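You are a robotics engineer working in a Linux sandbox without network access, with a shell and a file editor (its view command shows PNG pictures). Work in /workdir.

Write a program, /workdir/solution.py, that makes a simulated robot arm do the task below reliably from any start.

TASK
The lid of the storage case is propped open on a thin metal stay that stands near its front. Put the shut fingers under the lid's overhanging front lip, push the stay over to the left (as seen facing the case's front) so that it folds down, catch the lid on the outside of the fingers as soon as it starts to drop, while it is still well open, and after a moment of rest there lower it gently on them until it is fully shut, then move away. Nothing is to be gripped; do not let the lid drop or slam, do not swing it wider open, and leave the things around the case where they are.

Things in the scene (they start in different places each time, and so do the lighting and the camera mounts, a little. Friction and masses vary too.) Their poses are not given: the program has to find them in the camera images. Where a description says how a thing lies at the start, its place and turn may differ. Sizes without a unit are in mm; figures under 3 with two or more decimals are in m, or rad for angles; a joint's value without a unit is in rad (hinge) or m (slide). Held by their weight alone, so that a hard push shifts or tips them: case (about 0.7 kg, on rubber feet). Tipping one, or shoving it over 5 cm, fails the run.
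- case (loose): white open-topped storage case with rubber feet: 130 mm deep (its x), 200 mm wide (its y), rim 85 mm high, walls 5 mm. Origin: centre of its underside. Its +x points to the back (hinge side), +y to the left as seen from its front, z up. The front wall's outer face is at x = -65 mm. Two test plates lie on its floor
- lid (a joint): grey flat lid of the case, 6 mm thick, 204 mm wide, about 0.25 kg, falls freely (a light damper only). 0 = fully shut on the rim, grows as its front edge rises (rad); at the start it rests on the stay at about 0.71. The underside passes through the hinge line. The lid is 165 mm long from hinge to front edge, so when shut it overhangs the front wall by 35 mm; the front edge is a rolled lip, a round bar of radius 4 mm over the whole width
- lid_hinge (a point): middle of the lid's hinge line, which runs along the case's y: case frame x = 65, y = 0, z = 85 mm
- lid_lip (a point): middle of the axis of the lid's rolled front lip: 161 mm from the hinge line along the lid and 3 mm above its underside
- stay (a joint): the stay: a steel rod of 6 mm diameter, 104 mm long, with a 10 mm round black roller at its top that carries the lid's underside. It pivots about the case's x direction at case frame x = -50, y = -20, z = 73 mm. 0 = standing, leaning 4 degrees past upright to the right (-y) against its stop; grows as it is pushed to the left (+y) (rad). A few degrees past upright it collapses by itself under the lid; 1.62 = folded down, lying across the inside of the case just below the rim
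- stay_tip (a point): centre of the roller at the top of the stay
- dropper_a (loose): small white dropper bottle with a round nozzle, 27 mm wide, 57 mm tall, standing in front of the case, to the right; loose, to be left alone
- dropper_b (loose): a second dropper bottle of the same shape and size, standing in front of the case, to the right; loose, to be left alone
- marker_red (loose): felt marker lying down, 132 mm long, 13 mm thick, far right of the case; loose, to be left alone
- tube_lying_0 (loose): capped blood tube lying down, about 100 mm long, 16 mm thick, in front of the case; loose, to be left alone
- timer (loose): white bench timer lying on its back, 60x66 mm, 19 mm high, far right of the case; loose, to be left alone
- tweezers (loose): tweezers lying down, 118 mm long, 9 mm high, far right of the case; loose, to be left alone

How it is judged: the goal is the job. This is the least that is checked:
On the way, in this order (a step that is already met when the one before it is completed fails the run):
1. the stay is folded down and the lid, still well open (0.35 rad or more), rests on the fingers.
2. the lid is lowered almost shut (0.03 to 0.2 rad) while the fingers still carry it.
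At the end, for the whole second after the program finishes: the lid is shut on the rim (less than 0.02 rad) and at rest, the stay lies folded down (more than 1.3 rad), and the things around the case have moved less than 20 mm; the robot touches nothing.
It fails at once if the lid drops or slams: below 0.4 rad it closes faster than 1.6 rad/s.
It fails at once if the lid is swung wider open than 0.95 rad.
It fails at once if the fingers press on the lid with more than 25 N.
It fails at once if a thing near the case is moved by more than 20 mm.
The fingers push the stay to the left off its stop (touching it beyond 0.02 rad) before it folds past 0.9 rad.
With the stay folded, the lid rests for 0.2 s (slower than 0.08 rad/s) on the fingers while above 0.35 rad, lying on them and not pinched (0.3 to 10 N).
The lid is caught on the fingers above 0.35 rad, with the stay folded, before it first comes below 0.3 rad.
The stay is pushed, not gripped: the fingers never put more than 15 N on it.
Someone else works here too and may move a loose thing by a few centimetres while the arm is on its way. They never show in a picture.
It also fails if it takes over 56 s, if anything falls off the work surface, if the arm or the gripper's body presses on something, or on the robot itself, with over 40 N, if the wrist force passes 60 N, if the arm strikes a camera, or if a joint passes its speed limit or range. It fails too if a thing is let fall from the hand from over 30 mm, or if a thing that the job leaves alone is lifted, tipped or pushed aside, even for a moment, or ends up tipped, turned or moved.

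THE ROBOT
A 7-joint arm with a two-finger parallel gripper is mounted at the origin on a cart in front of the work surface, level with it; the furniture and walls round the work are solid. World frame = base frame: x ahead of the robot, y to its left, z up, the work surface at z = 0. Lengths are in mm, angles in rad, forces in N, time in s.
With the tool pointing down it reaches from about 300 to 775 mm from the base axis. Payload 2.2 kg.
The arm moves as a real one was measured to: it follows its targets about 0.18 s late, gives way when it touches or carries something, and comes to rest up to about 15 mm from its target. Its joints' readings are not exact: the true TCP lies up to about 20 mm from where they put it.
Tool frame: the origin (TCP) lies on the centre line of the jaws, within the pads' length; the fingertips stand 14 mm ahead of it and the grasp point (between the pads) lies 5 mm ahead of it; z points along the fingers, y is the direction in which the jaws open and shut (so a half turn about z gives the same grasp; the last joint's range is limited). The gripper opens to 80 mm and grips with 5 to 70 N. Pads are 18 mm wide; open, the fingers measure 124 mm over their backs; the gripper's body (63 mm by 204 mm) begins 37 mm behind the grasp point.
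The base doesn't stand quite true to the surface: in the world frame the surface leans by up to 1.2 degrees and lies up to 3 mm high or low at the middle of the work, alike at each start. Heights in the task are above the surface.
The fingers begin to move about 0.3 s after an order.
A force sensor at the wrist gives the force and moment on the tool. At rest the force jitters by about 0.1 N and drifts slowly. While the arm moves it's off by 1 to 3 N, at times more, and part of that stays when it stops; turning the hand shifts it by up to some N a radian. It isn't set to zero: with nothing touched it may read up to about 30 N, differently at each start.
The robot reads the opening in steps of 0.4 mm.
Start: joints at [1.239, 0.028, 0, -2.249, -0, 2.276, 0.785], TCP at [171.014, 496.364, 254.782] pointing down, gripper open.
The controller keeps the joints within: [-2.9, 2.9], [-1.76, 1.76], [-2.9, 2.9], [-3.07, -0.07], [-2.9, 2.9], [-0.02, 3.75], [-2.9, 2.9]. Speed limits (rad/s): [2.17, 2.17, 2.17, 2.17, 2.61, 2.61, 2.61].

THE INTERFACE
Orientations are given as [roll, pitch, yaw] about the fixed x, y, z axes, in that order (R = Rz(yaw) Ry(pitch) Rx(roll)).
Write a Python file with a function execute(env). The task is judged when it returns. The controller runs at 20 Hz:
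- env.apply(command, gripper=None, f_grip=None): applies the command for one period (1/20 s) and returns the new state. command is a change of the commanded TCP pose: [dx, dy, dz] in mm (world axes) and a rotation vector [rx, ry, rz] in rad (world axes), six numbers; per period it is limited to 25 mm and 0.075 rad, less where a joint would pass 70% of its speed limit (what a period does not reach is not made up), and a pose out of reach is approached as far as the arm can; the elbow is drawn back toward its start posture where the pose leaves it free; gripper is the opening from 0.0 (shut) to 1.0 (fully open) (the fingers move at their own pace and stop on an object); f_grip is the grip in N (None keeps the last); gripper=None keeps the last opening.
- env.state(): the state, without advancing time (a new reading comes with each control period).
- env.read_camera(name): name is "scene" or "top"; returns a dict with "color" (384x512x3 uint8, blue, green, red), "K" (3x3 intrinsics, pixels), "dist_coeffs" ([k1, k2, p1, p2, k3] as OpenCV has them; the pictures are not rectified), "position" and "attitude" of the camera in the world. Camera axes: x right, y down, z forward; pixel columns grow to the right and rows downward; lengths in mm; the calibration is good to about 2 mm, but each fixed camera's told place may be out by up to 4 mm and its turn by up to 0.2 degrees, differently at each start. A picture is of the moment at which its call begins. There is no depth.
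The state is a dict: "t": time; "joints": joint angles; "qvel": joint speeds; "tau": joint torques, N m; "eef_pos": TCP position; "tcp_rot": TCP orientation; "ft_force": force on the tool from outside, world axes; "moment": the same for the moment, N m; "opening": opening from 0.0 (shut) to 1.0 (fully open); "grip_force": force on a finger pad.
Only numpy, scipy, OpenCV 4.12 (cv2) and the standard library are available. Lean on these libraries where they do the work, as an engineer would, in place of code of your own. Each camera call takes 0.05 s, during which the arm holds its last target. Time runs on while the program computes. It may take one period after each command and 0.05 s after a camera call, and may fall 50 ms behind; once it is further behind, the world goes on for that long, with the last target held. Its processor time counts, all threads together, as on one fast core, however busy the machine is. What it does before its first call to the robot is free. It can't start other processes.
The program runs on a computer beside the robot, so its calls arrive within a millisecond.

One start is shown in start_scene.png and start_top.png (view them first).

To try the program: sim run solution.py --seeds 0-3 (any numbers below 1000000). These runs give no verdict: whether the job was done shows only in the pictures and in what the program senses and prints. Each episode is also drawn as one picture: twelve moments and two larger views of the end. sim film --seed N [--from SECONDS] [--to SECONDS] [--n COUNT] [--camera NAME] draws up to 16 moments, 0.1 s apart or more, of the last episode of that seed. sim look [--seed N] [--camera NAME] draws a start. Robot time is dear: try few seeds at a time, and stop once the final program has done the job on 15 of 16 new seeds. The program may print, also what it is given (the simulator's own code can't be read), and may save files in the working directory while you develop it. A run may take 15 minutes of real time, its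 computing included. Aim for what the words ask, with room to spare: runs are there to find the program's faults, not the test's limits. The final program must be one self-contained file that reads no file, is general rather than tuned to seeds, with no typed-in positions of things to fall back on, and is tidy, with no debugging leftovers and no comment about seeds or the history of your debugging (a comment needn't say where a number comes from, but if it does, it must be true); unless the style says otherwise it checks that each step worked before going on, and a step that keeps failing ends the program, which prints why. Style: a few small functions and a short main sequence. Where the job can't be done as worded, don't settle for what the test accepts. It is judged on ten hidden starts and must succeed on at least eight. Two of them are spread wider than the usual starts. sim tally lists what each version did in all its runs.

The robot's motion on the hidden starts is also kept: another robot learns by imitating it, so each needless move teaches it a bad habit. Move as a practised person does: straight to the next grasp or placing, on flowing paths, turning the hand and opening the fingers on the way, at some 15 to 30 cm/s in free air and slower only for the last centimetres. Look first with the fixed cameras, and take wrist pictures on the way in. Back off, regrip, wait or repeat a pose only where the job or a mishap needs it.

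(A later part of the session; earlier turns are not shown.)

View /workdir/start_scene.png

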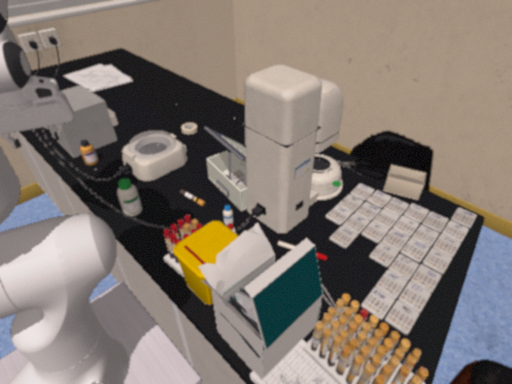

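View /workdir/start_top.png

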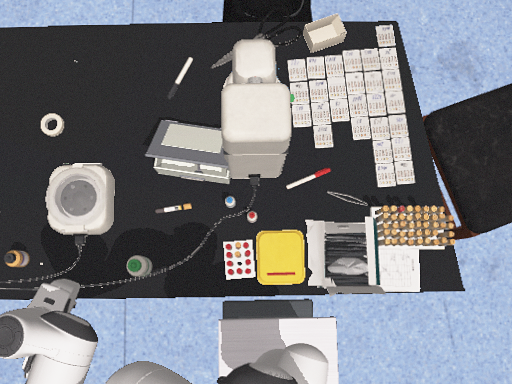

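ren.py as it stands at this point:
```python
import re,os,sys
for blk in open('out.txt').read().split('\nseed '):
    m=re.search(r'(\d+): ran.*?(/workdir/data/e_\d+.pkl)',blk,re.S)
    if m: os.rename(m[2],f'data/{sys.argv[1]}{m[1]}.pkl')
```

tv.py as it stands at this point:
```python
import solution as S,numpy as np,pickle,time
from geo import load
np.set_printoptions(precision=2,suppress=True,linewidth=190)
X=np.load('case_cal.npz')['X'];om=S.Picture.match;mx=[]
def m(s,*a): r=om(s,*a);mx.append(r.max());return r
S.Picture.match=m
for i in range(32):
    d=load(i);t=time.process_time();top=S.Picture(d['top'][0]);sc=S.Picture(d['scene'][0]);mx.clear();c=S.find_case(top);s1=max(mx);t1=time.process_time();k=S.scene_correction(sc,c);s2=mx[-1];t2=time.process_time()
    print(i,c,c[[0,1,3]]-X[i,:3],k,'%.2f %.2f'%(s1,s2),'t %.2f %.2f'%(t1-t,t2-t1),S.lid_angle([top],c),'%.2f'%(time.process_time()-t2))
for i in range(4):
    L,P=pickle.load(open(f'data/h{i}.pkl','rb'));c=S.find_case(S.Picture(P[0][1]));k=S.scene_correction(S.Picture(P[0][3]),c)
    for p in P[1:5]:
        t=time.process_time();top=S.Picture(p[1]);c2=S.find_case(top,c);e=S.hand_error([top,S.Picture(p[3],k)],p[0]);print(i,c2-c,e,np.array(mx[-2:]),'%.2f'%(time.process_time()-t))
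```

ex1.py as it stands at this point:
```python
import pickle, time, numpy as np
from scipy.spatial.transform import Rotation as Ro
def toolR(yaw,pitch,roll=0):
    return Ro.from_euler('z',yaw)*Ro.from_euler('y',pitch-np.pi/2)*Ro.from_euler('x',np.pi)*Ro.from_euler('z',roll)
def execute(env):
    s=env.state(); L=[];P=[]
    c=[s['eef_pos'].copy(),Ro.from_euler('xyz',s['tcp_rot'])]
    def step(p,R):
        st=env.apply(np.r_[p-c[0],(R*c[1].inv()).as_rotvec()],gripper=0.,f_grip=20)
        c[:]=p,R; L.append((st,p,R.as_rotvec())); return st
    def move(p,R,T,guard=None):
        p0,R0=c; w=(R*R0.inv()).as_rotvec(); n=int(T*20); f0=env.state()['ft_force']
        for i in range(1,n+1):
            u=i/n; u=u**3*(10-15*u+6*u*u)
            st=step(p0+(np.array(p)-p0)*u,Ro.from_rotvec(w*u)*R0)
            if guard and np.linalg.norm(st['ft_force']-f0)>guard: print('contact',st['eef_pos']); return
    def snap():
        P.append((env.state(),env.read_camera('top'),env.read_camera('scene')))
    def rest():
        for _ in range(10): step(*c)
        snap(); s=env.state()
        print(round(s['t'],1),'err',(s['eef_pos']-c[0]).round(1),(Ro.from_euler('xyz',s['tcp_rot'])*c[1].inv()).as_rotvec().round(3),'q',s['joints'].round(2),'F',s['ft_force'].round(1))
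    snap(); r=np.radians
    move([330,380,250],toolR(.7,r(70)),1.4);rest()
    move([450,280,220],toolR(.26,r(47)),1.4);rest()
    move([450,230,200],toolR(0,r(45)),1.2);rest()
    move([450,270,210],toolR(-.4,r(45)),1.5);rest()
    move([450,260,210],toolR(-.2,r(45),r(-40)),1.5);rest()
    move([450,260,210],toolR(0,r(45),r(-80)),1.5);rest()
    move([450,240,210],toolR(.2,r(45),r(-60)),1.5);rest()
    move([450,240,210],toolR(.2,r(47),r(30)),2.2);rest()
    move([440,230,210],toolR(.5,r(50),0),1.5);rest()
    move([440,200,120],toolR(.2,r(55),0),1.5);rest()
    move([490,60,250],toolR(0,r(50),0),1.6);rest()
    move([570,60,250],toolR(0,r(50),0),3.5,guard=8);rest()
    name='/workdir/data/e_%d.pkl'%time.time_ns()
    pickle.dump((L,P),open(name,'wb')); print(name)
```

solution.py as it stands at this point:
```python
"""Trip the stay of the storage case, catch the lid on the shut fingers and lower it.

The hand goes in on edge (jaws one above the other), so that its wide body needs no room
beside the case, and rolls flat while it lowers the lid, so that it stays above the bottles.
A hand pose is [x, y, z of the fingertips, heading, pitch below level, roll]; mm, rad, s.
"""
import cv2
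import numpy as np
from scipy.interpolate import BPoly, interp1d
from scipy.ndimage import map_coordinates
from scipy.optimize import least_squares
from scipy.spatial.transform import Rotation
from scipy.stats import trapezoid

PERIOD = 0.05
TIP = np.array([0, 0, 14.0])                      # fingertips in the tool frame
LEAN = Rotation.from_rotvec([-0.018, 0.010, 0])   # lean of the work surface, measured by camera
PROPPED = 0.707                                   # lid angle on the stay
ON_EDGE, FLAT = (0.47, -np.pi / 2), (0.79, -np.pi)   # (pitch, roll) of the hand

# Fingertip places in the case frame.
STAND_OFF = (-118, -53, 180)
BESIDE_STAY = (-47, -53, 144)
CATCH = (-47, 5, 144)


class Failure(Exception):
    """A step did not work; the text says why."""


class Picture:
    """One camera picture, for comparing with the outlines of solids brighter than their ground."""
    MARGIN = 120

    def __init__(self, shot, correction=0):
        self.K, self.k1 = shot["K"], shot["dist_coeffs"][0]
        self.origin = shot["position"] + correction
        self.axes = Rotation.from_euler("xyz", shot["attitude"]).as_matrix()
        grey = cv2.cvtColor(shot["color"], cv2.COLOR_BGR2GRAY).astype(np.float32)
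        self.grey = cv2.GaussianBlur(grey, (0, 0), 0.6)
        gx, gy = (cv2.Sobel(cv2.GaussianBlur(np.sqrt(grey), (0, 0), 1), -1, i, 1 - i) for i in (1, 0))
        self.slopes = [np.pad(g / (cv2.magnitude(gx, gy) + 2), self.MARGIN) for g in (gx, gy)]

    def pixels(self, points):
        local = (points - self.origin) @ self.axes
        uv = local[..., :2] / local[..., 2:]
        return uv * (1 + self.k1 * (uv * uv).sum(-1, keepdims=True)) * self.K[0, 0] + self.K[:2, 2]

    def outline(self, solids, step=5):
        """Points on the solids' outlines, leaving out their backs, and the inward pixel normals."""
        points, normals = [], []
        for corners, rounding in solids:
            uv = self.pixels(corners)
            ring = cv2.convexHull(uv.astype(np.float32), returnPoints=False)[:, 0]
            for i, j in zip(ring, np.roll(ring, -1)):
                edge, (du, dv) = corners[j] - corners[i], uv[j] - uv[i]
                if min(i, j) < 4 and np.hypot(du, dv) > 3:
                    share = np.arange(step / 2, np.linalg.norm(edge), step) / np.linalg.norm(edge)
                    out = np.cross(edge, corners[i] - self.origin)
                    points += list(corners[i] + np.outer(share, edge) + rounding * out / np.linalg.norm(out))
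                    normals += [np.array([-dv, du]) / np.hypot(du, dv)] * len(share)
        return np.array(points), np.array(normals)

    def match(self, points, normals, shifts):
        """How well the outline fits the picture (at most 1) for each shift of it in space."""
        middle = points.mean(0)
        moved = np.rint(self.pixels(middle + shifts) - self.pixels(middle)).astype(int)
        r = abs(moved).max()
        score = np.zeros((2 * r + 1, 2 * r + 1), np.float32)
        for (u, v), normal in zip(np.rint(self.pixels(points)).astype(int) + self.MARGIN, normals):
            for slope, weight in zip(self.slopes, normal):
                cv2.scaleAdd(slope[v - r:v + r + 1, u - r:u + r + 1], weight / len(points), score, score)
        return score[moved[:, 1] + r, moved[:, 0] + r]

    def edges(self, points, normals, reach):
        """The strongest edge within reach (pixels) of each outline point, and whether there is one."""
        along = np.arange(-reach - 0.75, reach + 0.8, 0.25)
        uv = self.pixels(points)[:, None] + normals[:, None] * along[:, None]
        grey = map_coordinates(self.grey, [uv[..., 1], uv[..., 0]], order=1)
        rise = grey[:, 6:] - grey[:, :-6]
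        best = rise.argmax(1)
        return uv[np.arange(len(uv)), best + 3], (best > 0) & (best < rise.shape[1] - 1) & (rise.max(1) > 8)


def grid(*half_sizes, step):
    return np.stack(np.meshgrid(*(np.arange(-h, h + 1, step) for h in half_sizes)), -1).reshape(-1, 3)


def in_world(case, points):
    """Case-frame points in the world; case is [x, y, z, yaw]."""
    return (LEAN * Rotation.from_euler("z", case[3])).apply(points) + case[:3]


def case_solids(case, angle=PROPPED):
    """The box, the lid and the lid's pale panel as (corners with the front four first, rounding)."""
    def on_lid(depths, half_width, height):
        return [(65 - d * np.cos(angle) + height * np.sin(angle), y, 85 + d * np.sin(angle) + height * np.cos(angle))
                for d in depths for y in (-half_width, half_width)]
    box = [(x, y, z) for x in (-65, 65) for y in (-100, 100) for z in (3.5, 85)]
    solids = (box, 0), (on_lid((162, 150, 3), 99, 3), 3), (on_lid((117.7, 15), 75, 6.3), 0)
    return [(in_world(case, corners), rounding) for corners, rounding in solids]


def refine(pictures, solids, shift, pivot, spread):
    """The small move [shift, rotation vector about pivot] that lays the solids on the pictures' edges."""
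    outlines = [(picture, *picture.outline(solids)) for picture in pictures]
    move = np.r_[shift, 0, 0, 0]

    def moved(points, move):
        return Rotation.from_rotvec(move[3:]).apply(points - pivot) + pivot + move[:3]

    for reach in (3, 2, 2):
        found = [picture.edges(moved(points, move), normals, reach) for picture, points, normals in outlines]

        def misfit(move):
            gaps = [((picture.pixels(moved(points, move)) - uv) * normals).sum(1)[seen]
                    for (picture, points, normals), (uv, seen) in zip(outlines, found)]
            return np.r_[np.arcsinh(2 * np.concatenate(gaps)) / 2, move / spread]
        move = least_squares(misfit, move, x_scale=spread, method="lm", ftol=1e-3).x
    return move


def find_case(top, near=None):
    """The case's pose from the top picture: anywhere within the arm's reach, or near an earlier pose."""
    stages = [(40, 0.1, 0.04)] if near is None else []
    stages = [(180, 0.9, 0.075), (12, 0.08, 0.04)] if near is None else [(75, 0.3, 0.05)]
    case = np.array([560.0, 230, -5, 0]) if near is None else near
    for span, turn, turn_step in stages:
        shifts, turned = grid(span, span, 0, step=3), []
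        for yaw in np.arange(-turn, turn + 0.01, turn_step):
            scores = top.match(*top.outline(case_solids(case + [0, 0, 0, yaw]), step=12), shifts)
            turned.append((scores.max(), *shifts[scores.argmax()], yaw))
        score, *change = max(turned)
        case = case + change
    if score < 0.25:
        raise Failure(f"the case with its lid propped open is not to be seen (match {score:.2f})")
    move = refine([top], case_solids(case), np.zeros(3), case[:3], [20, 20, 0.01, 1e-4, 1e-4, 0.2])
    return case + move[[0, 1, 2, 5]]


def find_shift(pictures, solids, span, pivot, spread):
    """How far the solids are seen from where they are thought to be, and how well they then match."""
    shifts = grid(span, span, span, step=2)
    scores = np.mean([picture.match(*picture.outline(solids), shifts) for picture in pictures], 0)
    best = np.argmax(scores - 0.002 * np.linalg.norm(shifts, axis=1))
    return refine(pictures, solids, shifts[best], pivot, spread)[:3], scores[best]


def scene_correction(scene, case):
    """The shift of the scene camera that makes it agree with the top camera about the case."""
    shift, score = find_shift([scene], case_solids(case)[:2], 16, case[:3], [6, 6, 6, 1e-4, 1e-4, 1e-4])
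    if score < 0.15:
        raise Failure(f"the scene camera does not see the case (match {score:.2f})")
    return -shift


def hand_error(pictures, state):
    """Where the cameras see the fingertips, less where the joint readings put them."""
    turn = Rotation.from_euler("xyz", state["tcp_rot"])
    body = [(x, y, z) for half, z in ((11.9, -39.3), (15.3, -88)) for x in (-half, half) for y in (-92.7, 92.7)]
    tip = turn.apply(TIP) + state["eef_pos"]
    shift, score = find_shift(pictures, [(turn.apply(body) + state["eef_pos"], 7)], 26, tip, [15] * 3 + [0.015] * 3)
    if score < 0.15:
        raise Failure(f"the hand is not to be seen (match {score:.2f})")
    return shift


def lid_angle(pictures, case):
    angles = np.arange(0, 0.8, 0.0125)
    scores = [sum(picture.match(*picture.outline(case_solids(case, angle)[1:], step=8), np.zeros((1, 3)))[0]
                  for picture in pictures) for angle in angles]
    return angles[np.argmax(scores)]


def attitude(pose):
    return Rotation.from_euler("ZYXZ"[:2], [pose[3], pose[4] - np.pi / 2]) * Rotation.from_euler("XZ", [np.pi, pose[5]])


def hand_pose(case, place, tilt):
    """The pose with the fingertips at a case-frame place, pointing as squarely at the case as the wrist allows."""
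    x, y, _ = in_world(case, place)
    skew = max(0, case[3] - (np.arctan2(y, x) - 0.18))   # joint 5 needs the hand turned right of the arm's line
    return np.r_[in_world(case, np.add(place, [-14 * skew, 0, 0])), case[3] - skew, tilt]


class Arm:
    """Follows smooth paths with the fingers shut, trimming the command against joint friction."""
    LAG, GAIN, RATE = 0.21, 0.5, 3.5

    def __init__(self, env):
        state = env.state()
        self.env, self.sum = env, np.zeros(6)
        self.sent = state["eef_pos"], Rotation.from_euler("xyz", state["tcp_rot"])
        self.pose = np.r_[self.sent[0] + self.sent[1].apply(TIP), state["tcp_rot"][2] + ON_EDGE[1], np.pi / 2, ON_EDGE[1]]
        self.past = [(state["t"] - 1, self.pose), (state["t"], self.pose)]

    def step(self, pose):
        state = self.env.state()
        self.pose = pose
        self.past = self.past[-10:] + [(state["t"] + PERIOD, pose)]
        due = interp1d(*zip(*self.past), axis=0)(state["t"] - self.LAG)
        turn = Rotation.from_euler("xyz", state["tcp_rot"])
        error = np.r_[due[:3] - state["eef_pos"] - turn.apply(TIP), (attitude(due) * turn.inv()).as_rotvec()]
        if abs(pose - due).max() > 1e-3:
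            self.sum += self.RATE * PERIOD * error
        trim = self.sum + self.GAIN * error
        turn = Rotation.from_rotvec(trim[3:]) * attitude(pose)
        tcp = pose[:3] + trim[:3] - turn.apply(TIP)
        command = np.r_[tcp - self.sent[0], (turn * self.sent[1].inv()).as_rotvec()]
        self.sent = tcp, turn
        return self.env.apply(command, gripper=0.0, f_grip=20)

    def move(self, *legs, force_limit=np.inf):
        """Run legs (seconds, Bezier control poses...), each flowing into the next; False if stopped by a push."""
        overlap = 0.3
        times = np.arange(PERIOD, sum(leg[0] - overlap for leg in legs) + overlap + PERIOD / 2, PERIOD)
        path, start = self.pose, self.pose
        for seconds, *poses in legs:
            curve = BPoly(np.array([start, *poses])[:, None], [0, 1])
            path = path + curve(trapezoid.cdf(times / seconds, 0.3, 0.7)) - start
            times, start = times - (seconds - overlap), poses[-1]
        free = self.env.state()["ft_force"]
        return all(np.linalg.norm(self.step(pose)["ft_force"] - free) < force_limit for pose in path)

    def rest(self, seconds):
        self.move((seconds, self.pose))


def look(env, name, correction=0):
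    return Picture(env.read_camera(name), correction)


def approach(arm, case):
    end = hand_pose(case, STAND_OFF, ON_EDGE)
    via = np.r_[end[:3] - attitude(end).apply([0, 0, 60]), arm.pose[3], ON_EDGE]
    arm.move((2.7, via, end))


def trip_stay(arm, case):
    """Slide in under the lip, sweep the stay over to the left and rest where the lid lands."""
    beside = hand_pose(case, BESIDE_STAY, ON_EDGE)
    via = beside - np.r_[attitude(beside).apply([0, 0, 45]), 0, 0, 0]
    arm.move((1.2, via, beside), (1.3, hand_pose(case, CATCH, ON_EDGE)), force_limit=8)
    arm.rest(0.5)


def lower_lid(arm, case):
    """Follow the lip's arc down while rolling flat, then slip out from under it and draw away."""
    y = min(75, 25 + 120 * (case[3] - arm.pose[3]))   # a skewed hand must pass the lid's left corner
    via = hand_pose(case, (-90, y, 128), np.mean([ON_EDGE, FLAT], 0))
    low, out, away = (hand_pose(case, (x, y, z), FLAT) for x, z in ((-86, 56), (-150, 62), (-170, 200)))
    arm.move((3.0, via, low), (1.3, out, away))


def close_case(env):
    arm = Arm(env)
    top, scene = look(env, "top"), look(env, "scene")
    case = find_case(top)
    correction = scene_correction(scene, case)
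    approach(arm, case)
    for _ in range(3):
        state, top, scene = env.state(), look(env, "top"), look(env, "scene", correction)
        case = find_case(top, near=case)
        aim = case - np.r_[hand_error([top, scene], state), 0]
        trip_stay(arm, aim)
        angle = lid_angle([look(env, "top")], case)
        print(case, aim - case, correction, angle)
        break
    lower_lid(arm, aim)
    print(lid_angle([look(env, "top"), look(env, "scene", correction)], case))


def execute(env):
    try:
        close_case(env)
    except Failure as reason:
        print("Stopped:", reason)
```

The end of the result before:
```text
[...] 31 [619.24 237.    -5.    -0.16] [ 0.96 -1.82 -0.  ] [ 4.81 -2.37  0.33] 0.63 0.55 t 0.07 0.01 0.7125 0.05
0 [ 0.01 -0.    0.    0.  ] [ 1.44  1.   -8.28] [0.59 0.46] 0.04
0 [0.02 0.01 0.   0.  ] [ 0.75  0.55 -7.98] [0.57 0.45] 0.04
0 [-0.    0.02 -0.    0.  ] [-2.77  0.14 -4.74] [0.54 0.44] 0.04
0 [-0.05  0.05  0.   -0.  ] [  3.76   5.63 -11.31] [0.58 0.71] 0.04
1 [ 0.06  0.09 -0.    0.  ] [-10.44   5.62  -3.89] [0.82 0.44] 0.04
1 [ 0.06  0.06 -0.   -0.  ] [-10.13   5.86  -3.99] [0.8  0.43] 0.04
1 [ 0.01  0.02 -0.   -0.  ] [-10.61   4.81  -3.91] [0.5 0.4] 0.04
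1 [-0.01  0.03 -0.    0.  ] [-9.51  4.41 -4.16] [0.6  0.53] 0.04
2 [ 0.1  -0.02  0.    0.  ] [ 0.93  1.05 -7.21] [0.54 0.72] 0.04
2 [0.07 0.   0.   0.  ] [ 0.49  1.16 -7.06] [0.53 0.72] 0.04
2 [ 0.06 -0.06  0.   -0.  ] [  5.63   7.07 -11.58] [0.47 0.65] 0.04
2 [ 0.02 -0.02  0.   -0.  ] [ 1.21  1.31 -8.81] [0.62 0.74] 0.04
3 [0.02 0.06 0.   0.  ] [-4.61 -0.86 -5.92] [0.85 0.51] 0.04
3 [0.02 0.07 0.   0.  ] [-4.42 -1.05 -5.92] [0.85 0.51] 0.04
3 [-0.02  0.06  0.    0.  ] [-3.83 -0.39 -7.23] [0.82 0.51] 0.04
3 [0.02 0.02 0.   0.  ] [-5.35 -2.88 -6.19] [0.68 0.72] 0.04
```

```bash
cd /workdir; cat > tv2.py <<'E'
import solution as S,numpy as np,pickle,cv2
def overlay(shot,pic,solids,k=5,h=50):
    P,N=pic.outline(solids);u=pic.pixels(P);e,ok=pic.edges(P,N,2)
    o=np.round(u.mean(0)-h).astype(int).clip(0);im=cv2.resize(shot['color'][o[1]:o[1]+2*h,o[0]:o[0]+2*h],None,fx=k,fy=k,interpolation=cv2.INTER_CUBIC)
    for a,b,g in zip(u,e,ok):
        cv2.circle(im,tuple(np.round((a-o+.5)*k-.5).astype(int)),1,(0,0,255),-1)
        if g: cv2.circle(im,tuple(np.round((b-o+.5)*k-.5).astype(int)),1,(0,255,0),-1)
    return im
def handsolid(state,e):
    body=[(x, y, z) for half, z in ((11.9, -39.3), (15.3, -88)) for x in (-half, half) for y in (-92.7, 92.7)]
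    return [(S.Rotation.from_euler('xyz',state['tcp_rot']).apply(body)+state['eef_pos']+e,7)]
if __name__=='__main__':
  out=[]
  for i,j in((0,1),(0,3),(0,4),(2,1),(2,3),(1,1)):
    L,P=pickle.load(open(f'data/h{i}.pkl','rb'));c=S.find_case(S.Picture(P[0][1]));k=S.scene_correction(S.Picture(P[0][3]),c);p=P[j]
    pics=[S.Picture(p[1]),S.Picture(p[3],k)];e=S.hand_error(pics,p[0])
    out+=[overlay(p[1],pics[0],handsolid(p[0],e)),overlay(p[3],pics[1],handsolid(p[0],e))]
  cv2.imwrite('t.png',np.vstack([np.hstack(out[i:i+4]) for i in range(0,len(out),4)]))
E
python3 tv2.py
```

View /workdir/t.png

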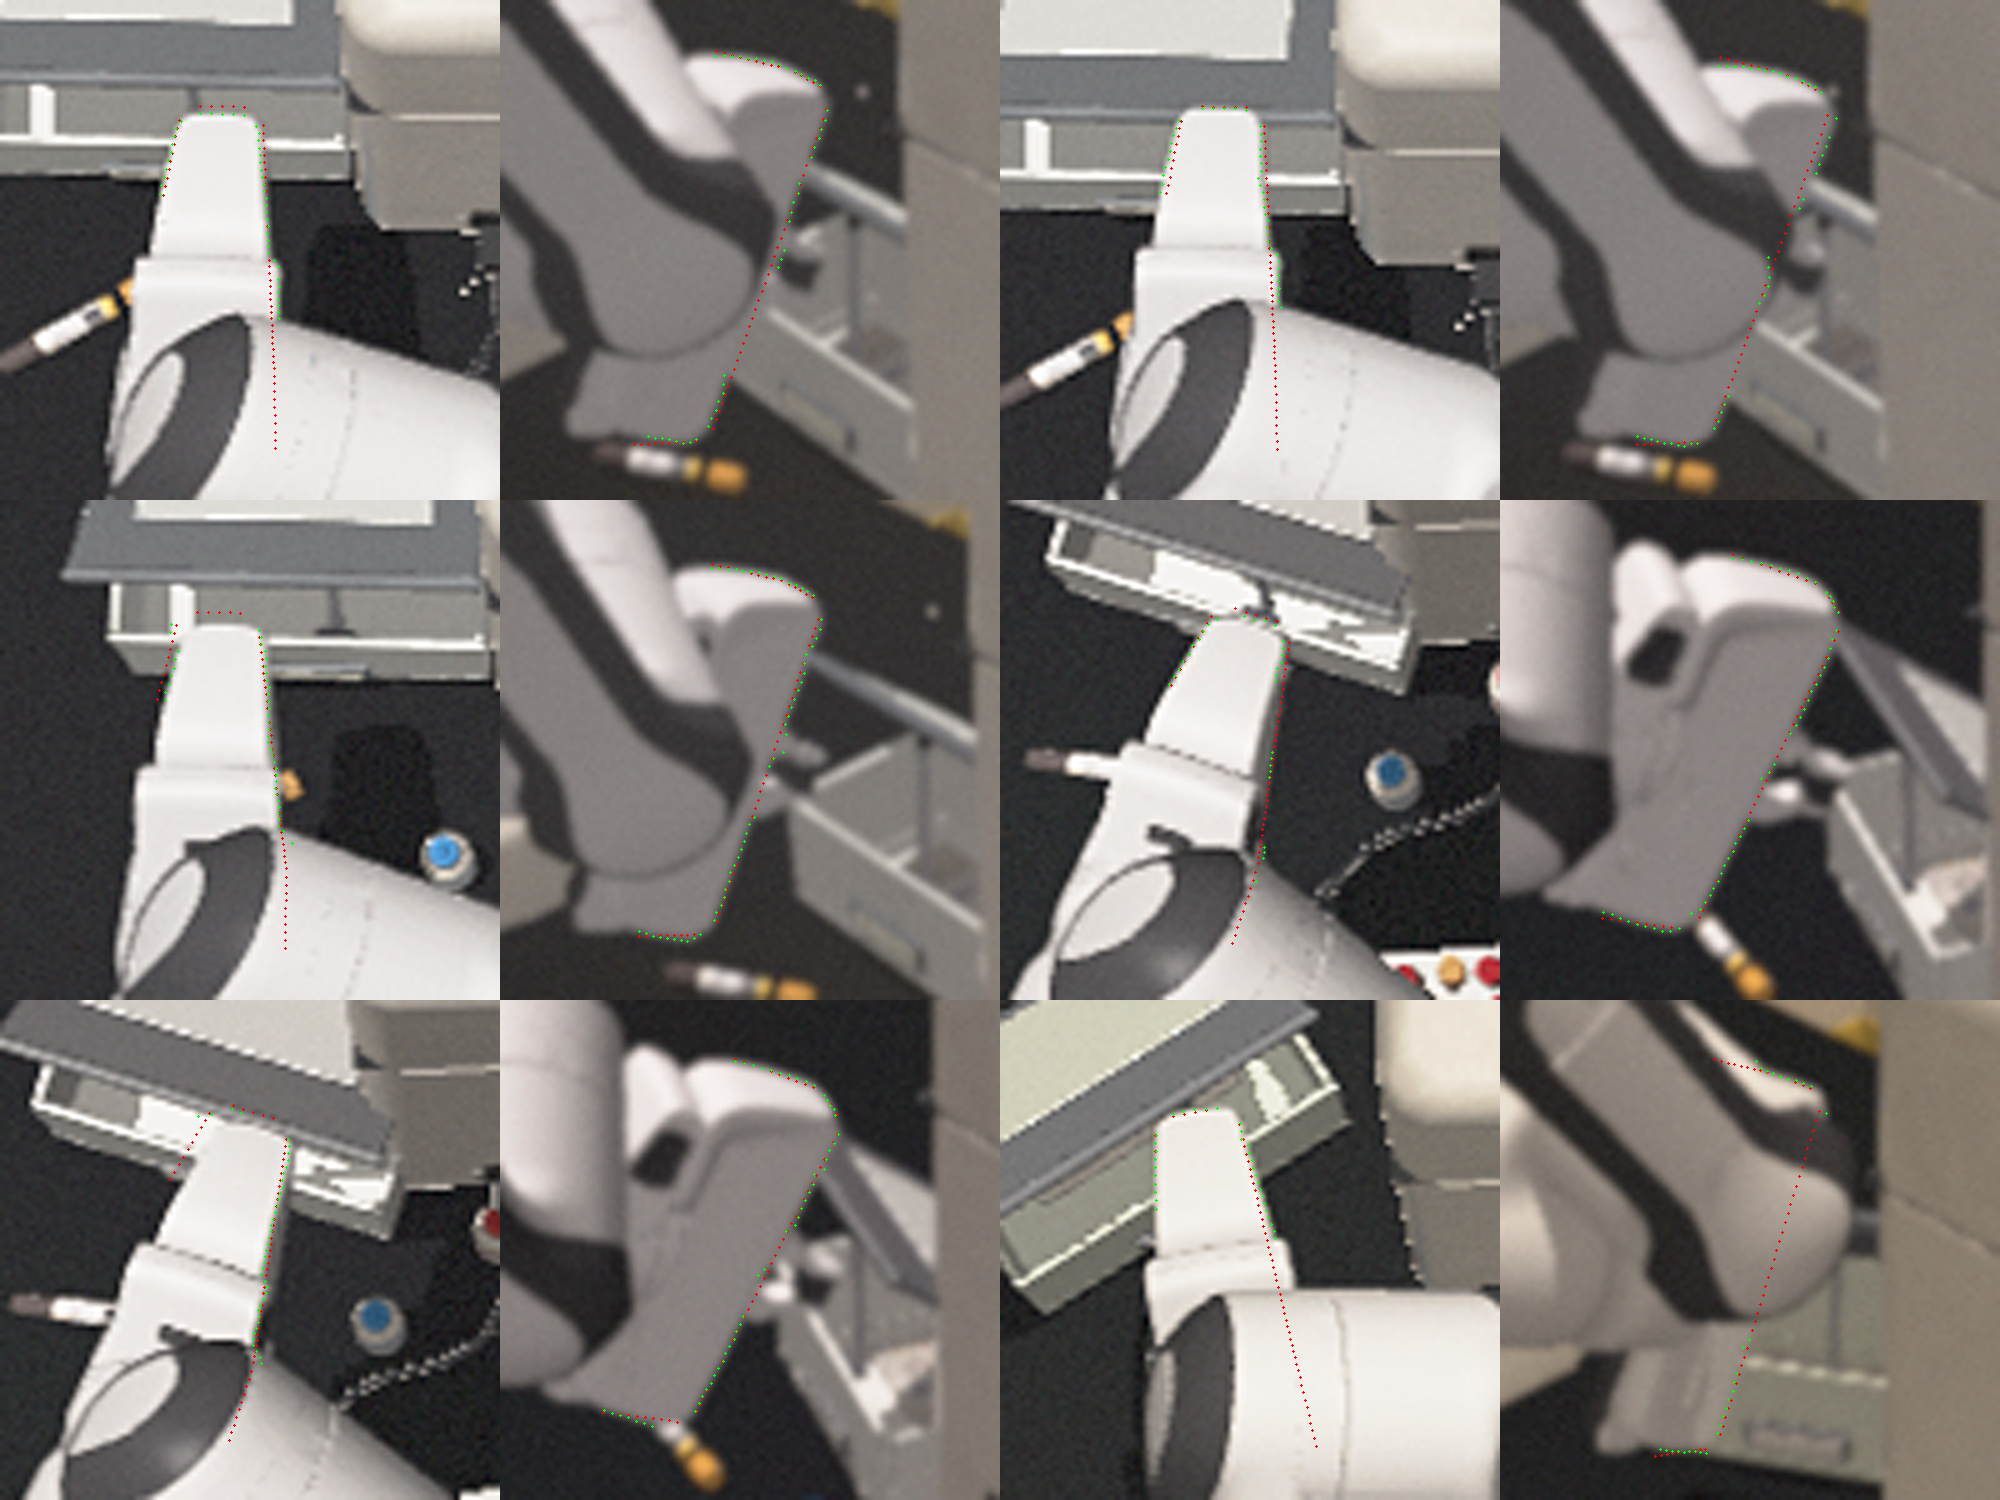

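```bash
cd /workdir; python3 - <<'E'
s=open('solution.py').read()
def rep(a,b):
    global s
    assert a in s,a
    s=s.replace(a,b)
rep("STAND_OFF = (-118, -53, 180)","STAND_OFF = (-165, -53, 185)")
rep('''        for corners, rounding in solids:
            uv''','''        for front, back, rounding in solids:
            corners = np.vstack([front, back])
            uv''')
rep("min(i, j) < 4 and","min(i, j) < len(front) and")
rep("def outline(self, solids, step=5):","def outline(self, solids, step=3):")
i=s.index('def case_solids');j=s.index('def attitude')
s=s[:i]+'''def case_solids(case, angle=PROPPED):
    """The box, the lid and the lid's pale panel, each as (front corners, back corners, edge radius)."""
    def wall(x):
        return in_world(case, [(x, y, z) for y in (-100, 100) for z in (3.5, 85)])

    def on_lid(depth, half_width, height):
        x, z = 65 - depth * np.cos(angle) + height * np.sin(angle), 85 + depth * np.sin(angle) + height * np.cos(angle)
        return in_world(case, [(x, -half_width, z), (x, half_width, z)])

    panel = np.vstack([on_lid(15, 75, 6.3), on_lid(117.7, 75, 6.3)])
    return [(wall(-65), wall(65), 0), (on_lid(162, 99, 3), on_lid(3, 99, 3), 3), (panel, panel[:0], 0)]


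def refine(views, shift, pivot, spread):
    """The small move [shift, rotation vector about pivot] that lays each (picture, solids) on its edges."""
    outlines = [(picture, *picture.outline(solids)) for picture, solids in views]
    move = np.r_[shift, 0, 0, 0]

    def moved(points, move):
        return Rotation.from_rotvec(move[3:]).apply(points - pivot) + pivot + move[:3]

    for reach in (3, 2, 2):
        found = [picture.edges(moved(points, move), normals, reach) for picture, points, normals in outlines]

        def misfit(move):
            gaps = [((picture.pixels(moved(points, move)) - uv) * normals).sum(1)[seen]
                    for (picture, points, normals), (uv, seen) in zip(outlines, found)]
            return np.r_[np.arctan(1.5 * np.concatenate(gaps)) / 1.5, move / spread]
        move = least_squares(misfit, move, x_scale=spread, method="lm", ftol=1e-3).x
    return move


def find_case(top, near=None):
    """The case's pose from the top picture: anywhere in front of the arm, or near an earlier pose."""
    wide, close = (180, 0.9, 0.1), (66, 0.24, 0.04)   # span searched, turn searched, step of the turn
    case = np.array([560.0, 230, -5, 0]) if near is None else near
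    for span, turn, turn_step in [wide, close] if near is None else [close]:
        shifts, turned = grid(span, span, 0, step=2 + span // 100), []
        for yaw in np.arange(-turn, turn + 0.01, turn_step):
            scores = top.match(*top.outline(case_solids(case + [0, 0, 0, yaw]), step=10), shifts)
            turned.append((scores.max(), *shifts[scores.argmax()], yaw))
        score, *change = max(turned)
        case = case + change
    if score < 0.25:
        raise Failure(f"the case with its lid propped open is not to be seen (match {score:.2f})")
    move = refine([(top, case_solids(case))], np.zeros(3), case[:3], [20, 20, 0.01, 1e-4, 1e-4, 0.2])
    return case + move[[0, 1, 2, 5]]


def find_shift(what, views, span, pivot, spread):
    """How far a thing is seen from where it is thought to be."""
    shifts = grid(span, span, span, step=2)
    scores = np.mean([picture.match(*picture.outline(solids), shifts) for picture, solids in views], 0)
    best = np.argmax(scores - 0.002 * np.linalg.norm(shifts, axis=1))
    if scores[best] < 0.2:
        raise Failure(f"{what} is not to be seen (match {scores[best]:.2f})")
    return refine(views, shifts[best], pivot, spread)[:3]


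def scene_correction(scene, case):
    """The shift of the scene camera that makes it agree with the top camera about the case."""
    return -find_shift("the case's side", [(scene, case_solids(case)[:2])], 16, case[:3], [6] * 3 + [1e-4] * 3)


def hand_error(top, scene, state):
    """Where the cameras see the fingertips, less where the joint readings put them."""
    turn, tcp = Rotation.from_euler("xyz", state["tcp_rot"]), state["eef_pos"]
    front, back = (turn.apply([(x, y, z) for y in (-92.7, 92.7) for x in (-half, half)]) + tcp
                   for half, z in ((11.9, -39.3), (15.3, -88)))
    upper = front[:, 2] > front[:, 2].mean()   # from above, only the body's upper end shows
    views = [(top, [(front[upper], back[upper], 7)]), (scene, [(front, back, 7)])]
    return find_shift("the hand", views, 26, tcp + turn.apply(TIP), [15] * 3 + [0.012] * 3)


def lid_angle(pictures, case):
    """The angle at which the lid's panel fits the pictures best."""
    angles = np.arange(0, 0.8, 0.0125)
    scores = [sum(picture.match(*picture.outline(case_solids(case, angle)[2:], step=6), np.zeros((1, 3)))[0]
                  for picture in pictures) for angle in angles]
    return angles[np.argmax(scores)]


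'''+s[j:]
rep("hand_error([top, scene], state)","hand_error(top, scene, state)")
rep("arm.move((1.2, via, beside)","arm.move((1.4, via, beside)")
rep("via = beside - np.r_[attitude(beside).apply([0, 0, 45])","via = beside - np.r_[attitude(beside).apply([0, 0, 60])")
open('solution.py','w').write(s)
E
sed -i 's/S.hand_error(\[top,S.Picture(p\[3\],k)\],p\[0\])/S.hand_error(top,S.Picture(p[3],k),p[0])/' tv.py; OMP_NUM_THREADS=1 python3 tv.py
cat > rec.py <<'E'
import sys,pickle,time
sys.path.insert(0,'/workdir')
import solution as S
class Rec:
    def __init__(s,env): s.env=env;s.L=[];s.P=[]
    def state(s): return s.env.state()
    def apply(s,c,**k):
        st=s.env.apply(c,**k);s.L.append((st,c,s.arm.pose if s.arm else None));return st
    def read_camera(s,n):
        st=s.env.state();p=s.env.read_camera(n);s.P.append((n,st,p));return p
def execute(env):
    r=Rec(env);r.arm=None;oi=S.Arm.__init__
    def init(a,e): oi(a,e);r.arm=a
    S.Arm.__init__=init
    try: S.execute(r)
    finally:
        S.Arm.__init__=oi
        r.read_camera('top');r.read_camera('scene')
        name='/workdir/data/e_%d.pkl'%time.time_ns();pickle.dump((r.L,r.P),open(name,'wb'));print(name)
E
```

```text
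0 [634.05 236.89  -5.    -0.02] [ 0.85 -1.48  0.  ] [ 4.93 -0.08 -4.23] 0.48 0.54 t 0.09 0.01 0.7125 0.04
1 [634.64 292.17  -5.     0.56] [-3.25  1.48 -0.  ] [-2.25  7.23 -2.3 ] 0.74 0.53 t 0.09 0.01 0.7000000000000001 0.04
2 [603.41 201.2   -5.    -0.33] [ 2.36 -2.89 -0.  ] [ 5.2  -5.28  1.59] 0.48 0.55 t 0.09 0.01 0.7125 0.04
3 [600.04 201.21  -5.     0.14] [-0.24 -1.04 -0.  ] [ 1.59 -0.25 -2.49] 0.47 0.54 t 0.09 0.01 0.7000000000000001 0.04
4 [635.65 239.3   -5.     0.15] [-1.54 -1.27 -0.  ] [ 1.43  0.79 -3.79] 0.45 0.51 t 0.09 0.01 0.7125 0.04
5 [562.62 296.19  -5.     0.4 ] [-1.89 -1.74 -0.  ] [ 0.54  1.93 -3.1 ] 0.71 0.60 t 0.09 0.01 0.7125 0.04
6 [607.08 272.78  -5.     0.21] [-1.7  -2.09 -0.  ] [ 0.73 -1.1  -3.52] 0.69 0.51 t 0.09 0.01 0.7125 0.04
7 [548.6  278.76  -5.    -0.24] [ 0.26 -1.81  0.  ] [ 0.1  -4.37  5.41] 0.66 0.59 t 0.09 0.01 0.7125 0.04
8 [589.96 248.34  -5.     0.29] [-2.35 -0.84 -0.  ] [-2.38 -0.39 -2.71] 0.73 0.58 t 0.10 0.01 0.7125 0.04
9 [601.15 188.2   -5.     0.08] [ 3.27 -1.77  0.  ] [ 9.32 -0.51 -5.26] 0.49 0.56 t 0.09 0.01 0.7125 0.04
10 [644.2  200.92  -5.    -0.35] [-1.75 -1.52  0.  ] [-2.1  -3.56 -1.65] 0.42 0.49 t 0.09 0.01 0.7000000000000001 0.04
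11 [566.76 219.38  -5.     0.09] [-1.94 -0.86 -0.  ] [ 0.3   0.12 -1.54] 0.55 0.58 t 0.09 0.01 0.7125 0.04
12 [553.7  231.78  -5.    -0.29] [-1.12 -0.5  -0.  ] [-2.09 -1.54  4.71] 0.49 0.54 t 0.09 0.01 0.7125 0.04
13 [598.01 241.44  -5.     0.4 ] [ 1.19 -0.93 -0.  ] [ 5.43  2.76 -4.47] 0.54 0.52 t 0.09 0.01 0.7125 0.04
14 [568.24 263.39  -5.     0.25] [-1.89 -0.75 -0.  ] [-2.73 -0.57 -0.14] 0.61 0.56 t 0.09 0.01 0.7125 0.04
15 [547.01 257.35  -5.    -0.18] [-2.93  0.03  0.  ] [-3.07  1.02  1.81] 0.55 0.60 t 0.09 0.01 0.7125 0.04
16 [533.03 204.61  -5.     0.36] [-2.27 -2.69  0.  ] [-3.08 -3.2  -2.5 ] 0.62 0.60 t 0.10 0.01 0.7125 0.04
17 [582.56 315.31  -5.     0.25] [-2.64 -1.32  0.  ] [-0.25  2.66 -3.66] 0.68 0.50 t 0.09 0.01 0.7125 0.04
18 [655.23 205.16  -5.    -0.46] [-2.18  1.11  0.  ] [-4.36 -0.12  3.6 ] 0.52 0.45 t 0.10 0.01 0.7125 0.04
19 [606.61 213.98  -5.    -0.41] [ 2.05  0.49 -0.  ] [4.43 0.03 4.46] 0.45 0.49 t 0.09 0.01 0.7125 0.04
20 [605.91 238.17  -5.     0.38] [-0.51 -1.42 -0.  ] [ 1.08  0.6  -4.65] 0.46 0.54 t 0.09 0.01 0.7125 0.04
21 [649.36 273.48  -5.    -0.19] [-0.62 -1.42 -0.  ] [ 3.38 -0.21 -5.13] 0.58 0.59 t 0.09 0.01 0.7000000000000001 0.04
22 [495.42 284.96  -5.     0.47] [ 0.8  -1.85 -0.  ] [ 3.81  0.65 -0.68] 0.65 0.51 t 0.09 0.01 0.7125 0.04
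23 [566.58 226.18  -5.     0.02] [ 0.67 -3.3  -0.  ] [ 3.02 -5.07 -0.27] 0.52 0.57 t 0.09 0.01 0.7125 0.04
24 [579.08 252.48  -5.     0.34] [-1.25  2.53  0.  ] [ 1.79  9.51 -0.7 ] 0.73 0.54 t 0.09 0.01 0.7125 0.04
25 [607.66 248.5   -5.     0.32] [-1.89  1.15  0.  ] [ 2.69  8.13 -3.39] 0.71 0.52 t 0.09 0.01 0.7125 0.04
26 [553.92 172.83  -5.    -0.16] [-0.52 -1.28 -0.  ] [-1.82 -4.62  4.18] 0.40 0.54 t 0.09 0.01 0.7000000000000001 0.04
27 [622.18 239.2   -5.     0.16] [ 0.95 -1.06  0.  ] [ 4.09  0.31 -1.6 ] 0.56 0.55 t 0.09 0.01 0.7125 0.04
28 [574.52 204.2   -5.     0.24] [ 0.24  1.66 -0.  ] [ 3.24  6.07 -3.11] 0.48 0.50 t 0.09 0.01 0.7125 0.04
29 [559.9  200.95  -5.     0.23] [-5.14  1.7  -0.  ] [-6.92  5.76 -3.36] 0.44 0.58 t 0.09 0.01 0.7000000000000001 0.04
30 [531.74 184.84  -5.    -0.12] [-4.2 -2.9 -0. ] [-7.09 -6.26  1.46] 0.51 0.58 t 0.09 0.01 0.7000000000000001 0.04
31 [619.24 236.92  -5.    -0.16] [ 0.96 -1.9  -0.  ] [ 5.11 -2.26  0.07] 0.64 0.56 t 0.09 0.01 0.7125 0.04
0 [ 0.02 -0.08  0.    0.  ] [ 2.26  2.82 -9.03] [0.81 0.46] 0.04
0 [ 0.02 -0.06  0.    0.  ] [ 2.97  2.92 -9.42] [0.81 0.46] 0.05
0 [-0.02 -0.05  0.   -0.  ] [-1.37  1.54 -5.91] [0.8  0.43] 0.05
0 [-0.04 -0.04  0.    0.  ] [ 1.57  2.04 -9.31] [0.81 0.72] 0.05
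1 [ 0.05  0.04 -0.   -0.  ] [-10.31   5.68  -3.92] [0.82 0.43] 0.05
1 [ 0.09  0.05 -0.   -0.  ] [-10.01   6.1   -4.14] [0.81 0.41] 0.05
1 [ 0.02  0.03 -0.   -0.  ] [-9.98  6.49 -4.44] [0.81 0.39] 0.05
1 [ 0.  0. -0. -0.] [-8.65  5.59 -4.91] [0.84 0.52] 0.05
2 [ 0.03 -0.    0.    0.  ] [ 1.06  1.09 -7.69] [0.84 0.71] 0.05
2 [0.04 0.02 0.   0.  ] [ 0.97  1.42 -7.64] [0.85 0.71] 0.05
2 [ 0.01 -0.01  0.   -0.  ] [ 1.75  2.06 -7.83] [0.66 0.65] 0.05
2 [-0.01  0.05  0.   -0.  ] [ 1.4   1.36 -8.86] [0.85 0.74] 0.05
3 [ 0.09 -0.01  0.    0.  ] [-4.79 -0.88 -5.99] [0.85 0.51] 0.05
3 [ 0.07 -0.01  0.    0.  ] [-4.6  -0.86 -6.05] [0.85 0.51] 0.04
3 [ 0.02 -0.    0.    0.  ] [-3.82 -0.25 -7.48] [0.81 0.49] 0.04
3 [0.08 0.   0.   0.  ] [-4.03 -0.8  -7.49] [0.87 0.71] 0.04
```

```bash
cd /workdir; cat > tv2.py <<'E'
import solution as S,numpy as np,pickle,cv2
np.set_printoptions(precision=3,suppress=True,linewidth=190)
last={};orf=S.refine
def rf(views,shift,pivot,spread):
    m=orf(views,shift,pivot,spread);last.update(views=views,shift=shift,pivot=pivot,move=m);return m
S.refine=rf
def overlay(shot,n,k=5,h=50):
    pic,solids=last['views'][n];P,N=pic.outline(solids);m=last['move'];P=S.Rotation.from_rotvec(m[3:]).apply(P-last['pivot'])+last['pivot']+m[:3];u=pic.pixels(P);e,ok=pic.edges(P,N,2)
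    o=np.round(u.mean(0)-h).astype(int).clip(0);im=cv2.resize(shot['color'][o[1]:o[1]+2*h,o[0]:o[0]+2*h],None,fx=k,fy=k,interpolation=cv2.INTER_CUBIC)
    for a,b,g in zip(u,e,ok):
        cv2.circle(im,tuple(np.round((a-o+.5)*k-.5).astype(int)),1,(0,0,255),-1)
        if g: cv2.circle(im,tuple(np.round((b-o+.5)*k-.5).astype(int)),1,(0,255,0),-1)
    return im
if __name__=='__main__':
  out=[]
  for i,j in((0,1),(0,3),(0,4),(2,1)):
    L,P=pickle.load(open(f'data/h{i}.pkl','rb'));c=S.find_case(S.Picture(P[0][1]));k=S.scene_correction(S.Picture(P[0][3]),c);p=P[j]
    e=S.hand_error(S.Picture(p[1]),S.Picture(p[3],k),p[0]);print(last['shift'],last['move'])
    out+=[overlay(p[1],0,12,20),overlay(p[3],1,6,40)]
  cv2.imwrite('t.png',np.vstack([np.hstack(out[i:i+4]) for i in range(0,len(out),4)]))
E
python3 tv2.py
```

View /workdir/t.png

```text
[ 2  0 -4] [ 2.26   2.817 -9.031  0.009  0.009 -0.005]
[-2  2 -2] [-1.371  1.535 -5.911 -0.006 -0.006  0.001]
[-2  0 -8] [ 1.566  2.042 -9.313  0.006  0.011 -0.003]
[-2  4 -8] [ 1.059  1.094 -7.69  -0.003  0.002  0.001]
```

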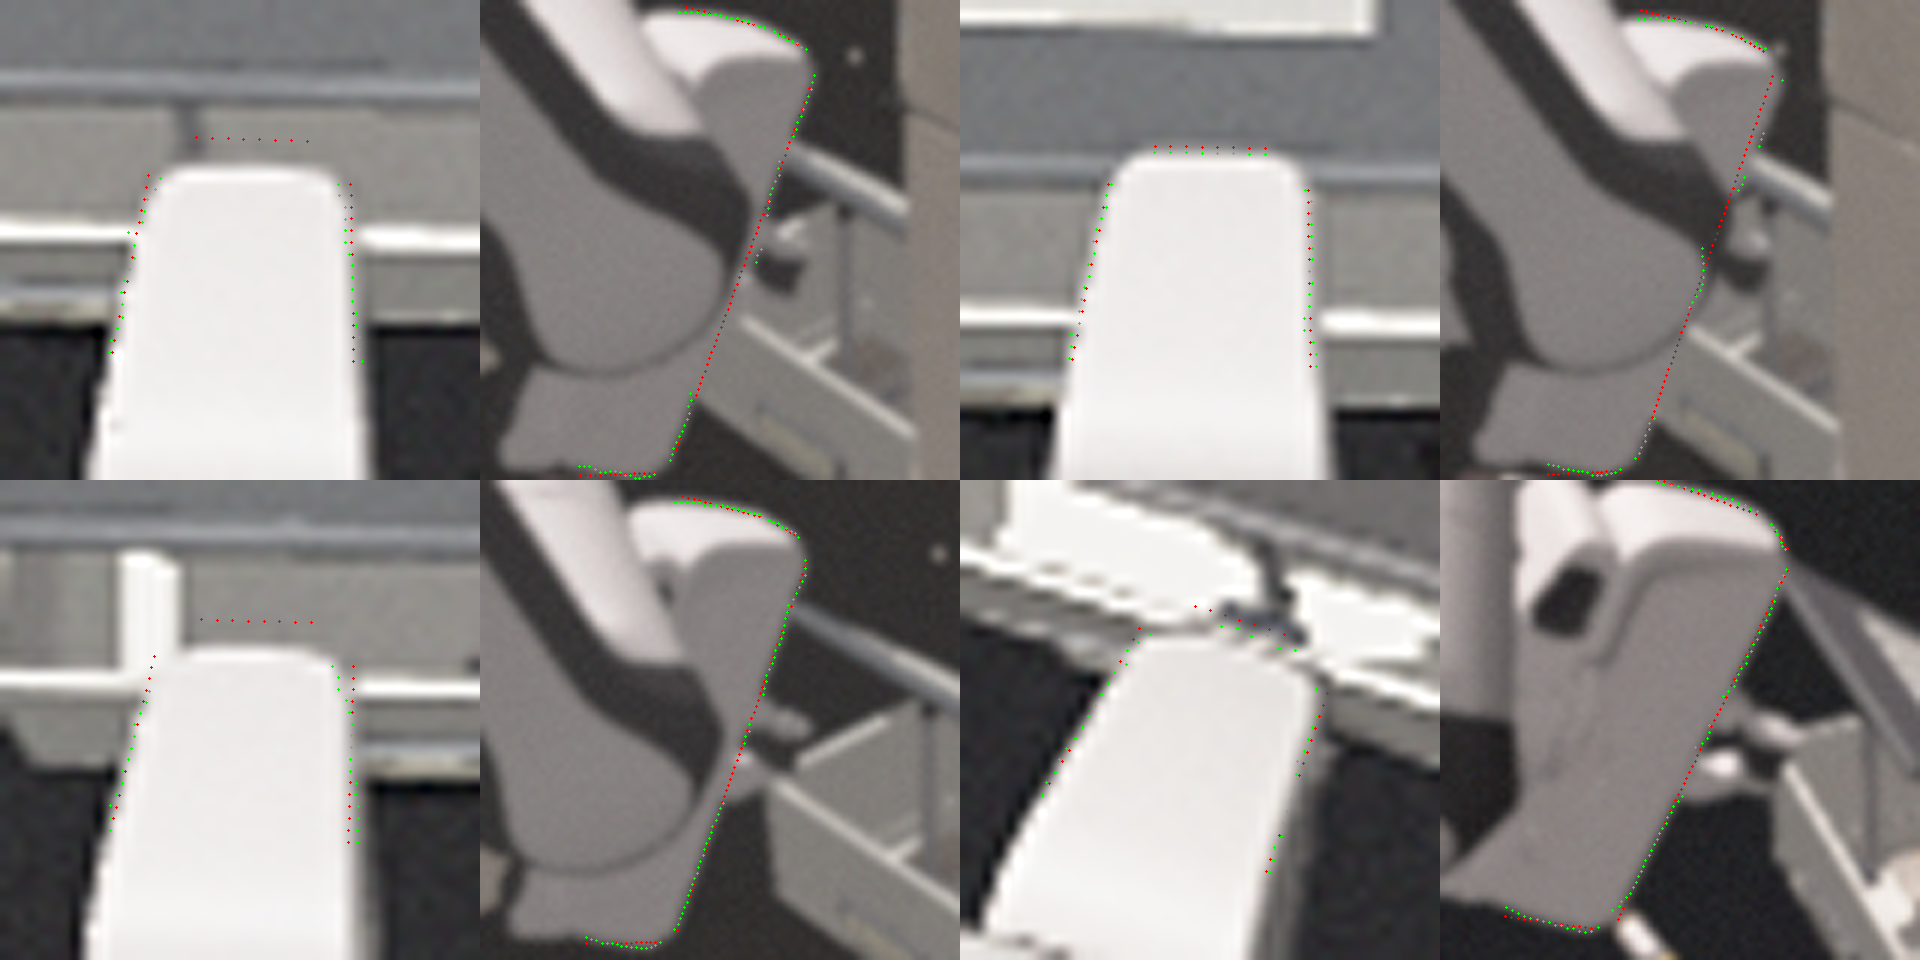

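```bash
cd /workdir; python3 - <<'E'
s=open('solution.py').read()
def rep(a,b):
    global s
    assert a in s,a
    s=s.replace(a,b)
rep("for reach in (3, 2, 2):","for reach, slack in ((4, 3.0), (3, 1.2), (2, 0.7)):")
rep('''            gaps = [((picture.pixels(moved(points, move)) - uv) * normals).sum(1)[seen]
                    for (picture, points, normals), (uv, seen) in zip(outlines, found)]
            return np.r_[np.arctan(1.5 * np.concatenate(gaps)) / 1.5, move / spread]''','''            gaps = [((picture.pixels(moved(points, move)) - uv) * normals).sum(1)[seen]
                    for (picture, points, normals), (uv, seen) in zip(outlines, found)]
            return np.hstack([w * slack * np.arctan(gap / slack) for w, gap in zip((1, 0.4), gaps)] + [move / spread])''')
rep("self.grey = cv2.GaussianBlur(grey, (0, 0), 0.6)","self.grey = cv2.GaussianBlur(grey, (0, 0), 0.6); self.bias=BIAS*(self.origin[2]<1000)")
rep("best + 3], (best","best + 3] + self.bias * normals, (best")
rep("PERIOD = 0.05","BIAS=.23\nPERIOD = 0.05")
open('solution.py','w').write(s)
E
OMP_NUM_THREADS=1 python3 tv.py | tail -16;  sim run rec.py --seeds 0-3 | tee out.txt; python3 ren.py r
```

```text
0 [ 0.02 -0.01  0.    0.  ] [-2.46  1.88 -5.22] [0.81 0.47] 0.05
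0 [0.01 0.01 0.   0.  ] [-2.13  1.94 -5.25] [0.81 0.47] 0.05
0 [-0.01 -0.01  0.   -0.  ] [-2.8   1.97 -5.44] [0.8  0.43] 0.05
0 [-0.05  0.01  0.    0.  ] [-2.21  1.49 -6.4 ] [0.81 0.71] 0.05
1 [ 0.05  0.04 -0.   -0.  ] [-9.93  5.39 -2.89] [0.82 0.43] 0.05
1 [ 0.07  0.05 -0.   -0.  ] [-9.67  5.91 -3.14] [0.81 0.42] 0.05
1 [ 0.01  0.05 -0.   -0.  ] [-9.5   6.05 -3.42] [0.81 0.38] 0.05
1 [ 0.02  0.02 -0.   -0.  ] [-9.39  5.22 -3.74] [0.84 0.52] 0.05
2 [ 0.03 -0.01  0.    0.  ] [-0.29  2.11 -7.15] [0.84 0.72] 0.05
2 [ 0.    0.01  0.   -0.  ] [-1.15  2.5  -7.1 ] [0.85 0.72] 0.05
2 [-0.   -0.03  0.   -0.  ] [-1.54  2.9  -6.8 ] [0.66 0.65] 0.05
2 [-0.03  0.03  0.   -0.  ] [-2.44  3.52 -8.36] [0.85 0.75] 0.05
3 [0.07 0.01 0.   0.  ] [-5.38 -0.88 -5.04] [0.85 0.51] 0.05
3 [0.03 0.02 0.   0.  ] [-5.44 -1.05 -4.98] [0.85 0.51] 0.05
3 [ 0.13 -0.03  0.    0.  ] [-4.44 -0.7  -6.27] [0.81 0.5 ] 0.05
3 [0.06 0.01 0.   0.  ] [-4.82 -0.97 -5.67] [0.87 0.7 ] 0.05
seed 0: ran (11.4 s, 0.05 s of it while the program computed)
  peaks (forces smoothed over 0.04 s; joint_speed as a share of its limit): {'wrist_N': 2.38, 'joint_speed': 0.57}
  printed:
    [ 6.34006792e+02  2.36946118e+02 -4.99997116e+00 -1.76990593e-02] [ 1.45178588 -0.28249675  5.29983252  0.        ] [ 2.38543831 -1.96950699 -1.65598045] 0.6375000000000001
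    0.05
    /workdir/data/e_1799220939953814191.pkl
seed 1: ran (11.41 s, 0.06 s of it while the program computed)
  peaks (forces smoothed over 0.04 s; joint_speed as a share of its limit): {'wrist_N': 3.7, 'joint_speed': 0.67}
  printed:
    [ 6.34616699e+02  2.92210578e+02 -5.00007201e+00  5.60617914e-01] [ 7.91424678 -5.17396681  4.33709176  0.        ] [-5.40172815  3.77216641  1.08978434] 0.625
    0.05
    /workdir/data/e_1799220940232102971.pkl
seed 2: ran (11.4 s, 0.05 s of it while the program computed)
  peaks (forces smoothed over 0.04 s; joint_speed as a share of its limit): {'wrist_N': 1.89, 'joint_speed': 0.49}
  printed:
    [ 6.03372049e+02  2.01184372e+02 -4.99997080e+00 -3.32911266e-01] [ 1.50075578 -1.46749432  7.24082236  0.        ] [ 2.69467644 -7.23056935  4.12275372] 0.6375000000000001
    0.05
    /workdir/data/e_1799220943644045231.pkl
seed 3: ran (11.41 s, 0.06 s of it while the program computed)
  peaks (forces smoothed over 0.04 s; joint_speed as a share of its limit): {'wrist_N': 2.23, 'joint_speed': 0.67}
  printed:
    [ 6.00055899e+02  2.01185611e+02 -4.99996637e+00  1.37549514e-01] [5.00632965 2.43539437 4.61370472 0.        ] [-0.75690182 -2.40110064  0.28368543] 0.65
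    0.1
    /workdir/data/e_1799220940089245428.pkl
seed 0 drawn, picture: /workdir/pics/film_41_0.png
seed 1 drawn, picture: /workdir/pics/film_41_1.png
seed 2 drawn, picture: /workdir/pics/film_41_2.png
seed 3 drawn, picture: /workdir/pics/film_41_3.png
4 run
```

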